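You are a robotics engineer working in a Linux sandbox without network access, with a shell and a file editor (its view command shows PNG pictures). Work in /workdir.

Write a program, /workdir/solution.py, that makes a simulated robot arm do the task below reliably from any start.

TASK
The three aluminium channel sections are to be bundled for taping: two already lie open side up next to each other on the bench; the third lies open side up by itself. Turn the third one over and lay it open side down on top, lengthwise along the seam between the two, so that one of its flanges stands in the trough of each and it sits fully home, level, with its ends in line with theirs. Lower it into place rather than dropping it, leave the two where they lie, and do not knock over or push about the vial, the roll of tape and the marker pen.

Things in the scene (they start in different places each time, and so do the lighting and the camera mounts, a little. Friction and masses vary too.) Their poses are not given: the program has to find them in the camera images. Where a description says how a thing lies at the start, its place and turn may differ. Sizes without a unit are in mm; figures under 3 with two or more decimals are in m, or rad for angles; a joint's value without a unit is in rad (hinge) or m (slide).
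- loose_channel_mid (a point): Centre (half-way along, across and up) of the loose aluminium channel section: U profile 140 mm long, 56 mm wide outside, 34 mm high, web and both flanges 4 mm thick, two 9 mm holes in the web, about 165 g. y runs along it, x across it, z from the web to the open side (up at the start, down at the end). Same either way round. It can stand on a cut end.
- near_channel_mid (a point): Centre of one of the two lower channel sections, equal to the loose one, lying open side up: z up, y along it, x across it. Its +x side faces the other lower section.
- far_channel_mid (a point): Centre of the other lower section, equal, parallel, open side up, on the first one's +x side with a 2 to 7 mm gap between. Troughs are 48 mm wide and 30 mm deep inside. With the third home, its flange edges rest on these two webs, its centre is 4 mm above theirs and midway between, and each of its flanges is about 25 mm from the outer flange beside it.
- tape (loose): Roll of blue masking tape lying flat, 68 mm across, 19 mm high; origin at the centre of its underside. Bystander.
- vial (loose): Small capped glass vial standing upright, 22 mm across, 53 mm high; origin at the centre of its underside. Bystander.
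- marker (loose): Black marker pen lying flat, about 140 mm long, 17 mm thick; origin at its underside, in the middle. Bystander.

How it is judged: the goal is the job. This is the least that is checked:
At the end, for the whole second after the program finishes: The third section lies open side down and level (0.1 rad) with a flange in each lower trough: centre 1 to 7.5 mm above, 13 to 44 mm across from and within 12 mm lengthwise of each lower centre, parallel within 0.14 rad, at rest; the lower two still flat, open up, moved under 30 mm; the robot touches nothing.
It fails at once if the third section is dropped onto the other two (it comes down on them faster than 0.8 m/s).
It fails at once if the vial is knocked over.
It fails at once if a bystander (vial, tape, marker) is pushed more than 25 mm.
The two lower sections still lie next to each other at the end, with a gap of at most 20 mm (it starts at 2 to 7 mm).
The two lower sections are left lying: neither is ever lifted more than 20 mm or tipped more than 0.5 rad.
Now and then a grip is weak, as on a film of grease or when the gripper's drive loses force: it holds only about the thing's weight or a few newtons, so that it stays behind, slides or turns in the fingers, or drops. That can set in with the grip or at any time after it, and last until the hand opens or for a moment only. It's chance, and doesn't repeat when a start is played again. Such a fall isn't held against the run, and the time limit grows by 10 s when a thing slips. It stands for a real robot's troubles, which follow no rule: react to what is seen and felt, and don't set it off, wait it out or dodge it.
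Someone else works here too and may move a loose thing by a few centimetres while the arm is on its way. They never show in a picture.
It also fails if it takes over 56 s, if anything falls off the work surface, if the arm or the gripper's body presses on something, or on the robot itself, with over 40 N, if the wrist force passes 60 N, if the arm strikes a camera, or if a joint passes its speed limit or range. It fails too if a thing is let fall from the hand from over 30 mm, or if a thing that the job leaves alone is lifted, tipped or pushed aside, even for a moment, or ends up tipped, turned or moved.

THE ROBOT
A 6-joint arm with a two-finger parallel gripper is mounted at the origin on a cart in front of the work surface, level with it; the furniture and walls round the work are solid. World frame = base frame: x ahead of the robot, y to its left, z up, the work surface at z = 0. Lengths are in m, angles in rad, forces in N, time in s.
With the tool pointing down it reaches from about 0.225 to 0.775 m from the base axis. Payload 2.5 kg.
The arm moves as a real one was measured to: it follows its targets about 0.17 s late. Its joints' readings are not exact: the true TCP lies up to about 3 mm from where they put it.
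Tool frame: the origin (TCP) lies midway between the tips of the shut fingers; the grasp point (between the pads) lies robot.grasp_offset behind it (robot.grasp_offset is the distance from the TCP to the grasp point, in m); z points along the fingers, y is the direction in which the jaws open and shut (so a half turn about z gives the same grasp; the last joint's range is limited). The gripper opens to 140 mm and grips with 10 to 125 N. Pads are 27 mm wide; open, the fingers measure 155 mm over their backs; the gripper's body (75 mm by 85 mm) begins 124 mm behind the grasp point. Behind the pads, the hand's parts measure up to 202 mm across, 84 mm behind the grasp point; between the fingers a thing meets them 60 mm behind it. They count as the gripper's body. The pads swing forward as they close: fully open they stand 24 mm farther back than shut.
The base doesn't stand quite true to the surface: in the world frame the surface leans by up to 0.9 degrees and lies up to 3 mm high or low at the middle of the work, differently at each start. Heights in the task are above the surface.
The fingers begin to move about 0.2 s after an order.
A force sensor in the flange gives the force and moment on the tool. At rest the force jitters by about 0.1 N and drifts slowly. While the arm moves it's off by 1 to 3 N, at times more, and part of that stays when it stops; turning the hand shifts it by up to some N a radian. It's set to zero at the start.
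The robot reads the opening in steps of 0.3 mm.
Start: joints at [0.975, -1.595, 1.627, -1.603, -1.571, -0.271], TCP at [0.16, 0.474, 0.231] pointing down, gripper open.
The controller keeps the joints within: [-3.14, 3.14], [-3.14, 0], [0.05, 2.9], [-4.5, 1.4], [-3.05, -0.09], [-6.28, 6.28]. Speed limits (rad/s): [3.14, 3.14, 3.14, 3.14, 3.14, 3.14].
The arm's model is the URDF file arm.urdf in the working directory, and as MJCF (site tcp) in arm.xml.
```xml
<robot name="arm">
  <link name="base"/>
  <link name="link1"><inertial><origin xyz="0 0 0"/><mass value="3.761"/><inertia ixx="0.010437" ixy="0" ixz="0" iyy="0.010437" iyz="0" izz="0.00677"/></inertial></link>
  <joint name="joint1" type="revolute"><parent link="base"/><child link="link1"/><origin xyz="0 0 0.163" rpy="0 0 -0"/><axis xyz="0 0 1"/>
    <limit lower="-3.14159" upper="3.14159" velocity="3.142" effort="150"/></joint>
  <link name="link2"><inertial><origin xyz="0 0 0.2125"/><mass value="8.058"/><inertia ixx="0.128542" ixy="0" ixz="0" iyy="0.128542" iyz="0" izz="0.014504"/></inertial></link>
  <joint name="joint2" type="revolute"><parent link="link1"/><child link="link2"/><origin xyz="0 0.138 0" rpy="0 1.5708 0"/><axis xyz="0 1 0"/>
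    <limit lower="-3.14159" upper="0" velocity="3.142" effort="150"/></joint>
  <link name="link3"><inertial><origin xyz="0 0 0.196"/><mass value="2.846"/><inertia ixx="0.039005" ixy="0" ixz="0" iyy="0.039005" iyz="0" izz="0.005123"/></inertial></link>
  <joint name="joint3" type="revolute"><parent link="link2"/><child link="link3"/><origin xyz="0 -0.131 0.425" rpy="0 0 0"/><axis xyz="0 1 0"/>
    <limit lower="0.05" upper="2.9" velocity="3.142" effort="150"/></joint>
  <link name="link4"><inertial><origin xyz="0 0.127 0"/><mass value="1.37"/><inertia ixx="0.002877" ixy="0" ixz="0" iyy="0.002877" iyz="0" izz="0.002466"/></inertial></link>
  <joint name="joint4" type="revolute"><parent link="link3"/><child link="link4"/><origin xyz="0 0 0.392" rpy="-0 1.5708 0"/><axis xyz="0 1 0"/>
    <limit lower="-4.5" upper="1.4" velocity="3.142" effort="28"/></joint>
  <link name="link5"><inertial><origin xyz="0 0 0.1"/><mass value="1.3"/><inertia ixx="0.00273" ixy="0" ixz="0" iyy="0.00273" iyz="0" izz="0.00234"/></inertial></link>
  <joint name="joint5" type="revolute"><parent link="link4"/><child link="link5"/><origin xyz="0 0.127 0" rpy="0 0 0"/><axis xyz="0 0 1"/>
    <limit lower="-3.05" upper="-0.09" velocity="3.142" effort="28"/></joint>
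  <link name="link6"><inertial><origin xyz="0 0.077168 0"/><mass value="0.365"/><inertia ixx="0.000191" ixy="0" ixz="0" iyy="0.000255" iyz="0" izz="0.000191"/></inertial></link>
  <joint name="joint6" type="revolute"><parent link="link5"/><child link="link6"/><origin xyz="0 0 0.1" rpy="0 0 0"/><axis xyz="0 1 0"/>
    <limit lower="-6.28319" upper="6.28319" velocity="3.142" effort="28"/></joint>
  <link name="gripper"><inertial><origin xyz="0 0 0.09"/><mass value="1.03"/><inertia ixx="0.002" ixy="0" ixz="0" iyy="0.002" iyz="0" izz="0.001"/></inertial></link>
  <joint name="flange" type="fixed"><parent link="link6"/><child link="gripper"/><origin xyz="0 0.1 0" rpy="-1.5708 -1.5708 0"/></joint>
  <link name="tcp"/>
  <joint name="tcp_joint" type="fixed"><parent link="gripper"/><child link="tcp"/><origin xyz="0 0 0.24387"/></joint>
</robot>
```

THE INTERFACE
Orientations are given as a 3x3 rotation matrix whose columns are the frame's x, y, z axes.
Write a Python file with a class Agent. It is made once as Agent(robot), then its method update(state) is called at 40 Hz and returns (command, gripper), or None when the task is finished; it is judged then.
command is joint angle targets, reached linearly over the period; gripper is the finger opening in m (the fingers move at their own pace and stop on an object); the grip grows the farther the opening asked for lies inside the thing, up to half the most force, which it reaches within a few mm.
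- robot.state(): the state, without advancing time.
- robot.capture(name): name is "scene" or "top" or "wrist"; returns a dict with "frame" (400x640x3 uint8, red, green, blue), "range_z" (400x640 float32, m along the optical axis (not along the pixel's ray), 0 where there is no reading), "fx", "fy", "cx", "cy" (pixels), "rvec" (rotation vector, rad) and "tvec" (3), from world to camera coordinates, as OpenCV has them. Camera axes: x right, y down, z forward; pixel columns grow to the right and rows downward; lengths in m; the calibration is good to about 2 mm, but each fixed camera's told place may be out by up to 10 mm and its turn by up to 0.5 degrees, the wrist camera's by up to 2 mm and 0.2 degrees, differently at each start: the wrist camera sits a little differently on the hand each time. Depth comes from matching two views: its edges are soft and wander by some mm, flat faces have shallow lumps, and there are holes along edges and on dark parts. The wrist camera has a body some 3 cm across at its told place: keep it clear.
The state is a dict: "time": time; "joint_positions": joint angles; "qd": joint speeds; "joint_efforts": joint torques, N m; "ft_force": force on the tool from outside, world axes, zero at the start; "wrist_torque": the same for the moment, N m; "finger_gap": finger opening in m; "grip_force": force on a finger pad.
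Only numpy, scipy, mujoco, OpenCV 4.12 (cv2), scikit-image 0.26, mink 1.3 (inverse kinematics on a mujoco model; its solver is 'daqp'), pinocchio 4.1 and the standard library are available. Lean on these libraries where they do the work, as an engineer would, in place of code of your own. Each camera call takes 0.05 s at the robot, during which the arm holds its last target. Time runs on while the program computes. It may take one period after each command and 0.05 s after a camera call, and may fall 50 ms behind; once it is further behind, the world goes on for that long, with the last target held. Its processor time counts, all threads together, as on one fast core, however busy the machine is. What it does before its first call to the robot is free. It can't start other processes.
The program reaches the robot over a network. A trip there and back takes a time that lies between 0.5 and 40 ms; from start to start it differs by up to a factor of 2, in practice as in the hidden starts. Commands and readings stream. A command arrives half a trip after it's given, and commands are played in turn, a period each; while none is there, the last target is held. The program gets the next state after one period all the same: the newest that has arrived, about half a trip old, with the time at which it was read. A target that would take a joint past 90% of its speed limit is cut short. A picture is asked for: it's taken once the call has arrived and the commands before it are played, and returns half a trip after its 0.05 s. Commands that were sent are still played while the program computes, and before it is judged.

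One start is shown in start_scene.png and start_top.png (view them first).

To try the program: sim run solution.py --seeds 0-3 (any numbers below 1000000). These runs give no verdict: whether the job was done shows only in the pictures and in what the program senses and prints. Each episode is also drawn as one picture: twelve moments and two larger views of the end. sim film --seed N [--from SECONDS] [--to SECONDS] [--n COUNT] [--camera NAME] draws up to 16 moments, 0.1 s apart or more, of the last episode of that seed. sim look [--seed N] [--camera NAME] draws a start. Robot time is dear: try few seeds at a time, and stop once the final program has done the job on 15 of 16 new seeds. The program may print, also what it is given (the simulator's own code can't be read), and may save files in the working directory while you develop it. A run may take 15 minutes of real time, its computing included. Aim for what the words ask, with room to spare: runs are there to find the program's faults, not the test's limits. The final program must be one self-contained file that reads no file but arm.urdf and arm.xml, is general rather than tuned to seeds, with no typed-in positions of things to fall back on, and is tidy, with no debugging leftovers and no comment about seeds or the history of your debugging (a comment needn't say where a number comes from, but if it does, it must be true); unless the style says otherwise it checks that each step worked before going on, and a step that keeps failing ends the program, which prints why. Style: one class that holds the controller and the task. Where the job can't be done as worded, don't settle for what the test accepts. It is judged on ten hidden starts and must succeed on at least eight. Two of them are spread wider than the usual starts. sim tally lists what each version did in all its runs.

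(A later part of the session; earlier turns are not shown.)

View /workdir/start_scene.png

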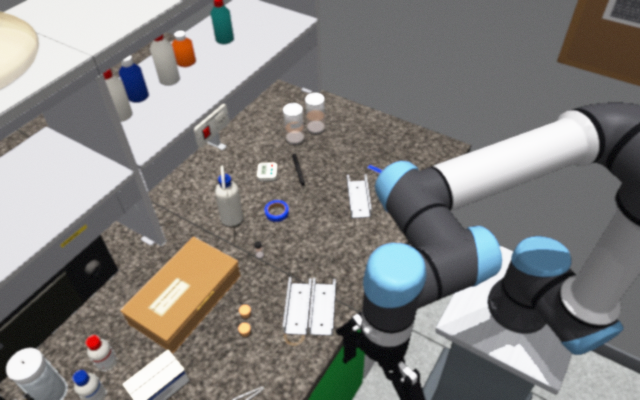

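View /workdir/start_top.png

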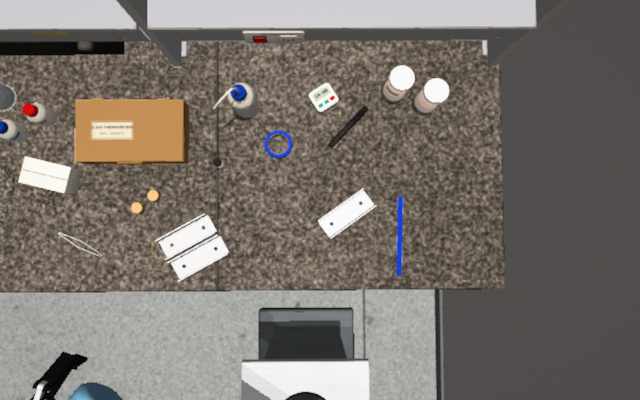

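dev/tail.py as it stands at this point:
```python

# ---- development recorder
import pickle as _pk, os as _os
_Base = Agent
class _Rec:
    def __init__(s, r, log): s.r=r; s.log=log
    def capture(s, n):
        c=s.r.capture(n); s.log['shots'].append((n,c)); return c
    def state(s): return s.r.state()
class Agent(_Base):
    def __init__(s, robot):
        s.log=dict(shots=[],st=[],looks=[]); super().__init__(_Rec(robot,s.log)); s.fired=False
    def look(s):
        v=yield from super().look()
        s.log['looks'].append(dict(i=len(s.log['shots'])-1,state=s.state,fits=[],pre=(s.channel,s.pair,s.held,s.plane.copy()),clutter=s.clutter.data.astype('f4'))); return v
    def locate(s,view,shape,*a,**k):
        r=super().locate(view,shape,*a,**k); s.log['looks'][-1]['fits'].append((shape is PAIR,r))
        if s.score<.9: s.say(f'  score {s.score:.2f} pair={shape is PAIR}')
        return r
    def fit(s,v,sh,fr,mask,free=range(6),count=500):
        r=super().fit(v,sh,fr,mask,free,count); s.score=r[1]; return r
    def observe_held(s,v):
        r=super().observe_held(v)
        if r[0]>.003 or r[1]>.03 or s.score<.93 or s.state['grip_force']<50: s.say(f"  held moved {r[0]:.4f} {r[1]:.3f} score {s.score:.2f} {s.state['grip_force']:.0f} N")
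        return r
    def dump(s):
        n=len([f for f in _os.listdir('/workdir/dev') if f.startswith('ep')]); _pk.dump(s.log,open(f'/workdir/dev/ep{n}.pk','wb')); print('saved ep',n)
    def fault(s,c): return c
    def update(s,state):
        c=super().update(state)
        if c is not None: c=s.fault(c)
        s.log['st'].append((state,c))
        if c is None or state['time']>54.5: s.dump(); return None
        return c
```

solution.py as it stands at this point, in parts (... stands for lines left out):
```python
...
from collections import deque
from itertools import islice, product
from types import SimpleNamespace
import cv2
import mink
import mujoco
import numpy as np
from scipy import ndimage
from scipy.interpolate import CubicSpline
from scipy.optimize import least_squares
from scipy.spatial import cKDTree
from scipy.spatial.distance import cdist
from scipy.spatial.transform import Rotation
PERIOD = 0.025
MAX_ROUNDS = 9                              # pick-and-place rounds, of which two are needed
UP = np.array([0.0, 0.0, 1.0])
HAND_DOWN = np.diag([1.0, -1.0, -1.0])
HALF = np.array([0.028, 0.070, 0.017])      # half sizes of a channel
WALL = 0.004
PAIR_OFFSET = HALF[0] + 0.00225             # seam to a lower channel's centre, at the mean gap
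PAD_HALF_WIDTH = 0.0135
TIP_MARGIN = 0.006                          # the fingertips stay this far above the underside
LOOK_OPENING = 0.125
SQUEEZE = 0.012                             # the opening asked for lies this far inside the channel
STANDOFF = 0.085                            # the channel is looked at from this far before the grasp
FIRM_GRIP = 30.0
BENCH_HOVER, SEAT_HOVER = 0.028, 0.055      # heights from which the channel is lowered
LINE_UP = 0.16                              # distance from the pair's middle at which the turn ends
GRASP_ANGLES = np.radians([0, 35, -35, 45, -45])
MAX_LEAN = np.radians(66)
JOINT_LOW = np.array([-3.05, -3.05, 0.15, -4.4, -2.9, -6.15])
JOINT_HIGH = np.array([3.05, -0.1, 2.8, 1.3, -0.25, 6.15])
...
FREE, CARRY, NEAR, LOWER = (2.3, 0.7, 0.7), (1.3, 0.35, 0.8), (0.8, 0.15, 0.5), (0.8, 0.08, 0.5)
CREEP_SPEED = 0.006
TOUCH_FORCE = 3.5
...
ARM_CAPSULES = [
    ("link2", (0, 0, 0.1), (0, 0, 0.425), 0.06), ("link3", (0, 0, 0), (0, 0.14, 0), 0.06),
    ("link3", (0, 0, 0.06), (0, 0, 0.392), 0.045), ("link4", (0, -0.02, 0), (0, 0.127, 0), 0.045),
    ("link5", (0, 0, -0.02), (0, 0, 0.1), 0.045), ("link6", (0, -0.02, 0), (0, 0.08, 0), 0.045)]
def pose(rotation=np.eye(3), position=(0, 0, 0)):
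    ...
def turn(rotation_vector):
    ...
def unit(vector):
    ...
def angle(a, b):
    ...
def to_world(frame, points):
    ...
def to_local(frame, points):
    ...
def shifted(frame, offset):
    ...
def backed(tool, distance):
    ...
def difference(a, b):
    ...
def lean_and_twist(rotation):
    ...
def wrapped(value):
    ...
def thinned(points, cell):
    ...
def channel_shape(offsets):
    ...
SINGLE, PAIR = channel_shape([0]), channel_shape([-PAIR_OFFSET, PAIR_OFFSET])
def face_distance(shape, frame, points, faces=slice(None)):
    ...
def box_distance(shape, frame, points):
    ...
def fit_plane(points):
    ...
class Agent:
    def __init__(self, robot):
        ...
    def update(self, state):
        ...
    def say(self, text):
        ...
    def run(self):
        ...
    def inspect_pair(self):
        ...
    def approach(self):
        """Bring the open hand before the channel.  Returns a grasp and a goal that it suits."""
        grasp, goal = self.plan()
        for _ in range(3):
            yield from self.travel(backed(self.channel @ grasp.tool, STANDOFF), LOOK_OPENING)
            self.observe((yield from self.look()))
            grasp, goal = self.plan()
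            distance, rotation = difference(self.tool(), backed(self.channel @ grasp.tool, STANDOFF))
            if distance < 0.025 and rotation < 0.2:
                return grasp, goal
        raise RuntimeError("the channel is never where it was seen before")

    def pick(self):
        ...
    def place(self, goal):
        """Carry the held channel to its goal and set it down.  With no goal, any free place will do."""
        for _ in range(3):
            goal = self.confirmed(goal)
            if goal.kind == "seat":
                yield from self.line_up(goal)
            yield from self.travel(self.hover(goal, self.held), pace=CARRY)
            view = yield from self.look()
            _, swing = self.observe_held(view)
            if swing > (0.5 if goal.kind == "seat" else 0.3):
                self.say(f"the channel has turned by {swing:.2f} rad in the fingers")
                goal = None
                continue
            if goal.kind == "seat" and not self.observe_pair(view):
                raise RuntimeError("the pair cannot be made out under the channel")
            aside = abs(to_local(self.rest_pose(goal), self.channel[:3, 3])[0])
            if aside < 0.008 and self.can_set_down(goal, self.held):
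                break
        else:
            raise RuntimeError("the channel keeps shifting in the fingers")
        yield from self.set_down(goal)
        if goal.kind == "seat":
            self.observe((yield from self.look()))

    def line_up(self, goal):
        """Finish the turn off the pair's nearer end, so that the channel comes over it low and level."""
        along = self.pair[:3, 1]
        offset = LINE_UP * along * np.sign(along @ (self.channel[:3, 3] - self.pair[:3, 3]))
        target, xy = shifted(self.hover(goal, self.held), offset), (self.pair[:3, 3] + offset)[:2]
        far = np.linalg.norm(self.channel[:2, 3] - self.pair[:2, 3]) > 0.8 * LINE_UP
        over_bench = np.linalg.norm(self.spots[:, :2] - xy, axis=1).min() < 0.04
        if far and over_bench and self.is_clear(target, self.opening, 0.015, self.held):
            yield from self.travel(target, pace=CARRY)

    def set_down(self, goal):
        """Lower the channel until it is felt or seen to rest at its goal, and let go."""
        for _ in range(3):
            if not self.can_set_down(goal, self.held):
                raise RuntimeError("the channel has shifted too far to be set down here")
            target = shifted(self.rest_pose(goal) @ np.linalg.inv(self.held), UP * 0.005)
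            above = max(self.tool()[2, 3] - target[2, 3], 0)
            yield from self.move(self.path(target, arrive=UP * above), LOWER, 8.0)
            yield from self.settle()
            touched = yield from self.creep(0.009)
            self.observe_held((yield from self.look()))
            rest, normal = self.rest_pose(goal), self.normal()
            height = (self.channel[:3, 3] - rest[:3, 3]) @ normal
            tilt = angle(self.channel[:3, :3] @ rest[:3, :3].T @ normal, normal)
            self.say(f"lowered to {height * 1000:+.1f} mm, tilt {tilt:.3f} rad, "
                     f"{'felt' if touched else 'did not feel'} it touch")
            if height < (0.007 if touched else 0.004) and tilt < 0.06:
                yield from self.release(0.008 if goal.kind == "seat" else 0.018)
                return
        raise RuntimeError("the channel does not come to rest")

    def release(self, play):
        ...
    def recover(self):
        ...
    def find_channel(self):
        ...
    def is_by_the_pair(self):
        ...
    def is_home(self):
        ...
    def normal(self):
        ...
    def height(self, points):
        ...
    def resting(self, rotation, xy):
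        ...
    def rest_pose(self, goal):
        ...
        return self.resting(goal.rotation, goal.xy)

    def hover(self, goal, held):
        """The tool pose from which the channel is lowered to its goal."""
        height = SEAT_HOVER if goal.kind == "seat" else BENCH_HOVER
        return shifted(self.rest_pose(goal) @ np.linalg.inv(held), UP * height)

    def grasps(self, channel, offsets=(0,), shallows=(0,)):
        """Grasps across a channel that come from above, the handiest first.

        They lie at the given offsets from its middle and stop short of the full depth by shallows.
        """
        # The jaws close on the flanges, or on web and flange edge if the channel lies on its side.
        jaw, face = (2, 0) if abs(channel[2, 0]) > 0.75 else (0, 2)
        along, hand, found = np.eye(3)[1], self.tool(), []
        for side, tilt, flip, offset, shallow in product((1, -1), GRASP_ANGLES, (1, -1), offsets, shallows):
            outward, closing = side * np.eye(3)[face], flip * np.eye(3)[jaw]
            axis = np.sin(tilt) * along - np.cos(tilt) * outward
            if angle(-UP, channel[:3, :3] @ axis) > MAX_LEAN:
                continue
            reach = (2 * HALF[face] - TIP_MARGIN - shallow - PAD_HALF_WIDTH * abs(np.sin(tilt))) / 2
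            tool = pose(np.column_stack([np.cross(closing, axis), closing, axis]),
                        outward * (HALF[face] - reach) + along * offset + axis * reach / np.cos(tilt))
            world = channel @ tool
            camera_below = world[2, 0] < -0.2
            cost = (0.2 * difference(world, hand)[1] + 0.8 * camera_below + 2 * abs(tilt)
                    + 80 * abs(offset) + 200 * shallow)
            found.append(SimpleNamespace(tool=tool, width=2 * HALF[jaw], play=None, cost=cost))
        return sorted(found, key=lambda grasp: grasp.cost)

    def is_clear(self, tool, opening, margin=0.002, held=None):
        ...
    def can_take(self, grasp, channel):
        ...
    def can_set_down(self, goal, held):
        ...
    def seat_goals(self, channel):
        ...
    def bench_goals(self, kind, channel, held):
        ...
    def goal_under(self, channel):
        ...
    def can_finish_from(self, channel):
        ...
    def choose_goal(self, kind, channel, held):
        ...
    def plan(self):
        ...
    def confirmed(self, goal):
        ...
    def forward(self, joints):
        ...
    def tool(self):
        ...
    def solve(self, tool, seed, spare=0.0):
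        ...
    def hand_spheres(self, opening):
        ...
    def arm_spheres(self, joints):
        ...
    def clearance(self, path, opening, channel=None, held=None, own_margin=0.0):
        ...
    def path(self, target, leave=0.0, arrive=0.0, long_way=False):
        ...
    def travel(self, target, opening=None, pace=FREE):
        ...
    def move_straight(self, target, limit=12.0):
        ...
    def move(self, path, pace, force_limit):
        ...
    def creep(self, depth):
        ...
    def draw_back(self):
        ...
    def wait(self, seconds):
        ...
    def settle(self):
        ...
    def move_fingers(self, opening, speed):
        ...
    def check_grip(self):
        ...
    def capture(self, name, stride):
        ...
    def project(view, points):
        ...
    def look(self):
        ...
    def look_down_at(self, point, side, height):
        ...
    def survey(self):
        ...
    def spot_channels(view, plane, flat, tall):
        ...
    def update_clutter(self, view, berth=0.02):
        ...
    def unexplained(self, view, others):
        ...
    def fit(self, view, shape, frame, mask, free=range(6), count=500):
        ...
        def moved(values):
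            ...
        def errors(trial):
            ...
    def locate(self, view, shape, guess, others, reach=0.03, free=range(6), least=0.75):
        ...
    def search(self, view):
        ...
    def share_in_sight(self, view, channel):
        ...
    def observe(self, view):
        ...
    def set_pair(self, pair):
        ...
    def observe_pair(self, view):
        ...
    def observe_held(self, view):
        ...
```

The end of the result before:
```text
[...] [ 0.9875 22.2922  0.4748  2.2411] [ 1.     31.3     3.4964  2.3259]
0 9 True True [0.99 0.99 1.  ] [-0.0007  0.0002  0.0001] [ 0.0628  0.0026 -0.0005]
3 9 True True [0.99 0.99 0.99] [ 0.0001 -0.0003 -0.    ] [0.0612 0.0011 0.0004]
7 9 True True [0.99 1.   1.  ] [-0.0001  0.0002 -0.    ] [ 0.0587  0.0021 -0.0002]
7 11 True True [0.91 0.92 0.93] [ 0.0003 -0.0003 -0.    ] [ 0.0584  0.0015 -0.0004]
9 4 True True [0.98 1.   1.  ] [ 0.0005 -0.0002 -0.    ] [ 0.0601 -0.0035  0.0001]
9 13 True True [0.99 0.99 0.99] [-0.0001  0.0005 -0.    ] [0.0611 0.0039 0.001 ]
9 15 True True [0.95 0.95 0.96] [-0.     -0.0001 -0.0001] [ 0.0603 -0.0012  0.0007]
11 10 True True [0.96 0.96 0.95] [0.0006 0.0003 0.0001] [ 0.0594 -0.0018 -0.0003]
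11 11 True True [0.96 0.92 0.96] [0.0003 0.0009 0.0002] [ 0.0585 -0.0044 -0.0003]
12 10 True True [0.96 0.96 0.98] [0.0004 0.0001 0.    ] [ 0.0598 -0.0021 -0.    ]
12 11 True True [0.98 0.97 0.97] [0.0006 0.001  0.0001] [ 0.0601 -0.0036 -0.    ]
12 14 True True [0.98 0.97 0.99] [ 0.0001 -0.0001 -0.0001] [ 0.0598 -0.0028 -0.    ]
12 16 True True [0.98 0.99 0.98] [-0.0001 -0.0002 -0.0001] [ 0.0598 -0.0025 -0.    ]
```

```bash
cd /workdir; python - <<'E'
exec(open('dev/ed.py').read())
rep('''        for _ in range(3):
            goal = self.confirmed(goal)
            if goal.kind == "seat":
                yield from self.line_up(goal)
            yield from self.travel(self.hover(goal, self.held), pace=CARRY)
''','''        for leg in range(4):
            goal = self.confirmed(goal)
            beside = self.line_up(goal) if goal.kind == "seat" and leg == 0 else None
            yield from self.travel(self.hover(goal, self.held) if beside is None else beside, pace=CARRY)
''')
rep('''                goal = None
                continue
''','''                goal = None
            if goal is None or beside is not None:
                continue
''')
between("    def line_up","    def set_down","")
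rep("    def grasps(self",'''    def line_up(self, goal):
        """A tool pose off the pair's nearer end from which the channel comes over it low and level.

        None if there is no room for one, or if the channel is by the pair already.
        """
        along = self.pair[:3, 1]
        offset = LINE_UP * along * np.sign(along @ (self.channel[:3, 3] - self.pair[:3, 3]))
        target, xy = shifted(self.hover(goal, self.held), offset), (self.pair[:3, 3] + offset)[:2]
        far = np.linalg.norm(self.channel[:2, 3] - self.pair[:2, 3]) > 0.8 * LINE_UP
        over_bench = np.linalg.norm(self.spots[:, :2] - xy, axis=1).min() < 0.04
        return target if far and over_bench and self.is_clear(target, self.opening, 0.015, self.held) else None

    def grasps(self''')
save()
E
cat > dev/mkw.py <<'E'
import sys
name,cond,nth,off=sys.argv[1:]
t=open('dev/tail.py').read().replace('54.5','64').replace("    def fault(s,c): return c\n",f'''    n=0
    def release(s,p):
        s.n+=1; yield from super().release(p)
    def grasps(s,ch,offsets=(0,),shallows=(0,)):
        return super().grasps(ch,({off},) if s.n=={nth} and not s.fired and len(offsets)>1 else offsets,shallows)
    def fault(s,c):
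        if not s.fired and s.held is not None and s.n=={nth} and ({cond}): s.fired=s.grasp; print('INJECT',round(s.state['time'],1))
        if s.fired and s.fired is s.grasp: return c[0],max(c[1],.0559)
        return c
''')
open(f'dev/{name}.py','w').write(open('solution.py').read()+t)
E
python dev/mkw.py wa "(s.tool()@s.held)[2,3]>.07" 0 0.03; python dev/mkw.py wb "(s.tool()@s.held)[2,2]<-.6" 1 0.03
sim run dev/wa.py --seeds 12-13; sim run dev/wb.py --seeds 14
```

```text
seed 12: ran (35.17 s, 3.43 s of it while the program computed)
  peaks (forces smoothed over 0.04 s; joint_speed as a share of its limit): {'wrist_N': 6.53, 'joint_speed': 0.7}
  printed:
    [  7.3 s] holding the channel, to stand it
    INJECT 7.7
    [  9.6 s]   score 0.57 pair=False
    [  9.6 s]   score 0.57 pair=False
    [  9.6 s]   score 0.52 pair=False
    [  9.6 s]   held moved 0.0674 1.854 score 0.98 2 N
    [  9.6 s] the channel has turned by 1.85 rad in the fingers
    [  9.6 s] changing the goal: stand it
    [ 11.8 s]   score 0.67 pair=False
    [ 11.8 s]   score 0.71 pair=False
    [ 11.8 s]   score 0.70 pair=False
    [ 11.8 s]   score 0.00 pair=False
    [ 11.8 s]   score 0.00 pair=False
    [ 11.8 s]   score 0.00 pair=False
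    [ 11.8 s]   score 0.00 pair=False
    [ 11.8 s]   score 0.00 pair=False
    [ 11.8 s]   score 0.00 pair=False
    [ 11.8 s]   held moved 0.0860 1.574 score 0.97 0 N
    [ 11.8 s] the channel has turned by 1.57 rad in the fingers
    [ 11.8 s] changing the goal: lay it
    [ 13.4 s]   held moved 0.0437 0.004 score 0.90 0 N
    [ 14.6 s]   held moved 0.0441 0.008 score 0.96 0 N
    [ 14.6 s] step failed: the channel keeps shifting in the fingers
    [ 15.9 s]   held moved 0.0281 0.004 score 0.96 0 N
    [ 15.9 s] changing the goal: lay it
    [ 17.2 s]   held moved 0.0444 0.007 score 0.95 0 N
    [ 18.5 s]   held moved 0.0444 0.019 score 0.91 0 N
    [ 19.9 s]   held moved 0.0447 0.020 score 0.93 0 N
    [ 19.9 s] changing the goal: lay it
    [ 21.4 s]   score 0.59 pair=False
    [ 21.4 s]   score 0.00 pair=False
    [ 21.4 s]   score 0.00 pair=False
    [ 21.4 s]   score 0.00 pair=False
    [ 21.4 s]   score 0.00 pair=False
    [ 21.4 s]   score 0.00 pair=False
    [ 21.4 s]   score 0.00 pair=False
    [ 21.4 s]   score 0.00 pair=False
    [ 21.4 s]   score 0.00 pair=False
    [ 21.4 s]   score 0.86 pair=False
    [ 21.4 s]   held moved 0.0739 0.427 score 0.86 0 N
    [ 21.4 s] the channel has turned by 0.43 rad in the fingers
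    [ 21.4 s] step failed: the channel keeps shifting in the fingers
    [ 22.8 s]   held moved 0.0278 0.022 score 0.90 0 N
    [ 22.8 s] changing the goal: lay it
    [ 24.2 s]   score 0.30 pair=False
    [ 24.2 s]   score 0.00 pair=False
    [ 24.2 s]   score 0.00 pair=False
    [ 24.2 s]   score 0.00 pair=False
    [ 24.2 s]   score 0.00 pair=False
    [ 24.2 s]   score 0.00 pair=False
    [ 24.2 s]   score 0.00 pair=False
    [ 24.2 s]   score 0.00 pair=False
    [ 24.2 s]   score 0.00 pair=False
    [ 24.2 s]   score 0.86 pair=False
    [ 24.2 s]   held moved 0.0701 0.440 score 0.86 0 N
    [ 24.2 s] the channel has turned by 0.44 rad in the fingers
    [ 24.2 s] changing the goal: lay it
    [ 25.6 s]   held moved 0.0427 0.028 score 0.91 0 N
    [ 26.9 s]   score 0.78 pair=False
    [ 26.9 s]   held moved 0.0370 0.058 score 0.78 0 N
    [ 26.9 s] changing the goal: lay it
    [ 28.1 s]   score 0.77 pair=False
    [ 28.1 s]   held moved 0.0425 0.065 score 0.77 0 N
    [ 28.1 s] step failed: the channel keeps shifting in the fingers
    [ 29.4 s]   score 0.00 pair=False
    [ 29.4 s]   score 0.00 pair=False
    [ 29.4 s]   score 0.00 pair=False
    [ 29.4 s]   score 0.00 pair=False
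    [ 29.4 s]   score 0.00 pair=False
    [ 29.4 s]   score 0.00 pair=False
    [ 29.4 s]   score 0.00 pair=False
    [ 29.4 s]   score 0.00 pair=False
    [ 29.4 s]   score 0.00 pair=False
    [ 29.4 s]   score 0.74 pair=False
    [ 29.4 s]   score 0.71 pair=False
    [ 29.4 s] step failed: the channel cannot be made out between the fingers
    [ 30.1 s]   score 0.00 pair=False
    [ 30.1 s]   score 0.00 pair=False
    [ 30.1 s]   score 0.00 pair=False
    [ 30.1 s]   score 0.00 pair=False
    [ 30.1 s]   score 0.00 pair=False
    [ 30.1 s]   score 0.00 pair=False
    [ 30.1 s]   score 0.00 pair=False
    [ 30.1 s]   score 0.00 pair=False
    [ 30.1 s]   score 0.00 pair=False
    [ 30.1 s]   score 0.74 pair=False
    [ 30.1 s]   score 0.70 pair=False
    [ 30.1 s] step failed: the channel cannot be made out between the fingers
    [ 30.8 s]   score 0.00 pair=False
    [ 30.8 s]   score 0.00 pair=False
    [ 30.8 s]   score 0.00 pair=False
    [ 30.8 s]   score 0.00 pair=False
    [ 30.8 s]   score 0.00 pair=False
    [ 30.8 s]   score 0.00 pair=False
    [ 30.8 s]   score 0.00 pair=False
    [ 30.8 s]   score 0.00 pair=False
    [ 30.8 s]   score 0.00 pair=False
    [ 30.8 s]   score 0.72 pair=False
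    [ 30.8 s]   score 0.73 pair=False
    [ 30.8 s] step failed: the channel cannot be made out between the fingers
    [ 31.4 s]   score 0.00 pair=False
    [ 31.4 s]   score 0.00 pair=False
    [ 31.4 s]   score 0.00 pair=False
    [ 31.4 s]   score 0.00 pair=False
    [ 31.4 s]   score 0.00 pair=False
    [ 31.4 s]   score 0.00 pair=False
    [ 31.4 s]   score 0.00 pair=False
    [ 31.4 s]   score 0.00 pair=False
    [ 31.4 s]   score 0.00 pair=False
    [ 31.4 s]   score 0.74 pair=False
    [ 31.4 s]   score 0.70 pair=False
    [ 31.4 s] step failed: the channel cannot be made out between the fingers
    [ 32.3 s]   score 0.00 pair=False
    [ 32.3 s]   score 0.00 pair=False
    [ 32.3 s]   score 0.00 pair=False
    [ 32.3 s]   score 0.00 pair=False
    [ 32.3 s]   score 0.00 pair=False
    [ 32.3 s]   score 0.00 pair=False
    [ 32.3 s]   score 0.00 pair=False
    [ 32.3 s]   score 0.00 pair=False
    [ 32.3 s]   score 0.00 pair=False
    [ 32.3 s]   score 0.74 pair=False
    [ 32.3 s]   score 0.76 pair=False
    [ 32.3 s] step failed: the channel cannot be made out between the fingers
    [ 33.0 s]   score 0.00 pair=False
    [ 33.0 s]   score 0.00 pair=False
    [ 33.0 s]   score 0.00 pair=False
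    [ 33.0 s]   score 0.00 pair=False
    [ 33.0 s]   score 0.00 pair=False
    [ 33.0 s]   score 0.00 pair=False
    [ 33.0 s]   score 0.00 pair=False
    [ 33.0 s]   score 0.00 pair=False
    [ 33.0 s]   score 0.00 pair=False
    [ 33.0 s]   score 0.71 pair=False
    [ 33.0 s]   score 0.77 pair=False
    [ 33.0 s] step failed: the channel cannot be made out between the fingers
    [ 33.8 s] giving up: the channel is not home after too many tries
    saved ep 13
seed 13: ran (54.17 s, 4.01 s of it while the program computed)
  peaks (forces smoothed over 0.04 s; joint_speed as a share of its limit): {'wrist_N': 7.5, 'joint_speed': 0.7}; upsets: ['loose_channel was moved 32 mm at 2.6 s']
  printed:
    [  8.4 s] holding the channel, to stand it
    INJECT 8.8
    [ 10.8 s]   score 0.55 pair=False
    [ 10.8 s]   score 0.56 pair=False
    [ 10.8 s]   score 0.53 pair=False
    [ 10.8 s]   score 0.77 pair=False
    [ 10.8 s]   held moved 0.0631 1.877 score 0.77 2 N
    [ 10.8 s] the channel has turned by 1.88 rad in the fingers
    [ 10.8 s] changing the goal: stand it
    [ 13.1 s]   score 0.64 pair=False
    [ 13.1 s]   score 0.46 pair=False
    [ 13.1 s]   score 0.00 pair=False
    [ 13.1 s]   score 0.00 pair=False
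    [ 13.1 s]   score 0.00 pair=False
    [ 13.1 s]   score 0.00 pair=False
    [ 13.1 s]   score 0.00 pair=False
    [ 13.1 s]   score 0.00 pair=False
    [ 13.1 s]   score 0.00 pair=False
    [ 13.1 s]   held moved 0.1133 3.083 score 0.99 0 N
    [ 13.1 s] the channel has turned by 3.08 rad in the fingers
    [ 13.1 s] changing the goal: lay it
    [ 14.7 s]   score 0.61 pair=False
    [ 14.7 s]   score 0.00 pair=False
    [ 14.7 s]   score 0.57 pair=False
    [ 14.7 s]   score 0.00 pair=False
    [ 14.7 s]   score 0.00 pair=False
    [ 14.7 s]   score 0.00 pair=False
    [ 14.7 s]   score 0.00 pair=False
    [ 14.7 s]   score 0.00 pair=False
    [ 14.7 s]   score 0.00 pair=False
    [ 14.7 s]   held moved 0.0864 0.013 score 0.98 0 N
    [ 18.4 s]   score 0.68 pair=False
    [ 18.4 s]   score 0.00 pair=False
    [ 18.4 s]   score 0.00 pair=False
    [ 18.4 s]   score 0.00 pair=False
    [ 18.4 s]   score 0.00 pair=False
    [ 18.4 s]   score 0.00 pair=False
    [ 18.4 s]   score 0.00 pair=False
    [ 18.4 s]   score 0.00 pair=False
    [ 18.4 s]   score 0.42 pair=False
    [ 18.4 s]   score 0.67 pair=False
    [ 18.4 s]   score 0.77 pair=False
    [ 18.4 s] step failed: the channel cannot be made out between the fingers
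    [ 20.3 s]   score 0.63 pair=False
    [ 20.3 s]   score 0.00 pair=False
    [ 20.3 s]   score 0.35 pair=False
    [ 20.3 s]   score 0.00 pair=False
    [ 20.3 s]   score 0.00 pair=False
    [ 20.3 s]   score 0.00 pair=False
    [ 20.3 s]   score 0.19 pair=False
    [ 20.3 s]   score 0.00 pair=False
    [ 20.3 s]   score 0.64 pair=False
    [ 20.3 s]   score 0.60 pair=False
    [ 20.3 s] step failed: the channel cannot be made out between the fingers
    [ 21.1 s]   score 0.57 pair=False
    [ 21.1 s]   score 0.00 pair=False
    [ 21.1 s]   score 0.44 pair=False
    [ 21.1 s]   score 0.00 pair=False
    [ 21.1 s]   score 0.00 pair=False
    [ 21.1 s]   score 0.00 pair=False
    [ 21.1 s]   score 0.00 pair=False
    [ 21.1 s]   score 0.00 pair=False
    [ 21.1 s]   score 0.74 pair=False
    [ 21.1 s]   score 0.60 pair=False
    [ 21.1 s] step failed: the channel cannot be made out between the fingers
    [ 22.1 s]   score 0.64 pair=False
    [ 22.1 s]   score 0.00 pair=False
    [ 22.1 s]   score 0.50 pair=False
    [ 22.1 s]   score 0.00 pair=False
    [ 22.1 s]   score 0.00 pair=False
    [ 22.1 s]   score 0.00 pair=False
    [ 22.1 s]   score 0.18 pair=False
    [ 22.1 s]   score 0.00 pair=False
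    [ 22.1 s]   score 0.81 pair=False
    [ 22.1 s]   held moved 0.3468 0.110 score 0.81 0 N
    [ 22.1 s] changing the goal: lay it
    [ 24.4 s]   held moved 0.0446 0.104 score 0.94 0 N
    [ 27.2 s]   score 0.81 pair=False
    [ 27.2 s]   held moved 0.0380 0.043 score 0.81 0 N
    [ 27.2 s] lowered to +0.1 mm, tilt 0.006 rad, did not feel it touch
    [ 34.9 s] holding the channel, to stand it
    [ 37.3 s]   held moved 0.0038 0.005 score 0.98 62 N
    [ 39.0 s] lowered to +3.1 mm, tilt 0.002 rad, felt it touch
    [ 45.9 s] holding the channel, to seat it
    [ 50.8 s]   held moved 0.0018 0.032 score 0.98 63 N
    [ 50.8 s] lowered to -0.1 mm, tilt 0.009 rad, felt it touch
    [ 52.7 s] on the pair: -0.3 mm across, +1.2 mm along, 4.0 mm above, tilt 0.004 rad, skew 0.003 rad
    [ 52.7 s] done: the third channel is home
    saved ep 14
seed 12 drawn, picture: /workdir/pics/film_18_12.png
seed 13 drawn, picture: /workdir/pics/film_18_13.png
2 run
seed 14: stopped at 56.00 s: out of time (56.0 s, 2.6 s of it while the program computed)
  peaks (forces smoothed over 0.04 s; joint_speed as a share of its limit): {'wrist_N': 16.8, 'joint_speed': 0.7}
  printed:
    [  7.1 s] holding the channel, to stand it
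    [ 11.8 s] lowered to +1.3 mm, tilt 0.003 rad, felt it touch
    [ 19.1 s] holding the channel, to seat it
    INJECT 20.1
    [ 21.7 s]   score 0.51 pair=False
    [ 21.7 s]   score 0.43 pair=False
    [ 21.7 s]   score 0.60 pair=False
    [ 21.7 s]   score 0.40 pair=False
    [ 21.7 s]   score 0.74 pair=False
    [ 21.7 s]   score 0.34 pair=False
    [ 21.7 s]   score 0.60 pair=False
    [ 21.7 s]   score 0.37 pair=False
    [ 21.7 s]   score 0.60 pair=False
    [ 21.7 s]   score 0.70 pair=False
    [ 21.7 s]   score 0.49 pair=False
    [ 21.7 s] step failed: the channel cannot be made out between the fingers
    [ 22.7 s]   score 0.51 pair=False
    [ 22.7 s]   score 0.42 pair=False
    [ 22.7 s]   score 0.49 pair=False
    [ 22.7 s]   score 0.42 pair=False
    [ 22.7 s]   score 0.80 pair=False
    [ 22.7 s]   held moved 0.0645 1.067 score 0.80 2 N
    [ 22.7 s] changing the goal: stand it
    [ 24.6 s]   score 0.56 pair=False
    [ 24.6 s]   score 0.56 pair=False
    [ 24.6 s]   score 0.54 pair=False
    [ 24.6 s]   score 0.38 pair=False
    [ 24.6 s]   score 0.54 pair=False
    [ 24.6 s]   score 0.42 pair=False
    [ 24.6 s]   score 0.55 pair=False
    [ 24.6 s]   score 0.50 pair=False
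    [ 24.6 s]   score 0.55 pair=False
    [ 24.6 s]   held moved 0.1922 2.507 score 1.00 2 N
    [ 24.6 s] the channel has turned by 2.51 rad in the fingers
    [ 24.6 s] changing the goal: stand it
    [ 28.0 s]   score 0.00 pair=False
    [ 28.0 s]   score 0.00 pair=False
    [ 28.0 s]   score 0.00 pair=False
    [ 28.0 s]   score 0.00 pair=False
    [ 28.0 s]   score 0.00 pair=False
    [ 28.0 s]   score 0.00 pair=False
    [ 28.0 s]   score 0.00 pair=False
    [ 28.0 s]   score 0.00 pair=False
    [ 28.0 s]   score 0.00 pair=False
    [ 28.0 s]   score 0.64 pair=False
    [ 28.0 s]   score 0.89 pair=False
    [ 28.0 s]   held moved 0.1597 3.001 score 0.89 2 N
    [ 28.0 s] the channel has turned by 3.00 rad in the fingers
    [ 28.0 s] changing the goal: stand it
    [ 30.2 s]   score 0.82 pair=False
    [ 30.2 s]   held moved 0.0100 0.010 score 0.82 2 N
    [ 30.9 s] step failed: met something with 9 N
    [ 32.0 s]   score 0.84 pair=False
    [ 32.0 s]   held moved 0.0005 0.012 score 0.84 3 N
    [ 32.0 s] changing the goal: stand it
    [ 33.0 s]   score 0.85 pair=False
    [ 33.0 s]   held moved 0.0012 0.007 score 0.85 3 N
    [ 33.7 s] step failed: met something with 8 N
    [ 34.9 s]   score 0.86 pair=False
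    [ 34.9 s]   held moved 0.0018 0.006 score 0.86 3 N
    [ 34.9 s] changing the goal: stand it
    [ 35.9 s]   score 0.89 pair=False
    [ 35.9 s]   held moved 0.0002 0.004 score 0.89 3 N
    [ 38.8 s]   held moved 0.0028 0.000 score 0.97 8 N
    [ 38.8 s] lowered to -0.1 mm, tilt 0.003 rad, did not feel it touch
    [ 45.6 s] holding the channel, to seat it
    [ 49.7 s]   score 0.75 pair=True
    [ 49.7 s]   score 0.27 pair=False
    [ 49.7 s]   score 0.00 pair=False
    [ 49.7 s]   score 0.21 pair=False
    [ 49.7 s] step failed: the pair cannot be made out under the channel
    [ 50.3 s] changing the goal: lay it
    [ 54.2 s] lowered to -0.1 mm, tilt 0.002 rad, felt it touch
seed 14 drawn, picture: /workdir/pics/film_19_14.png
1 run
```

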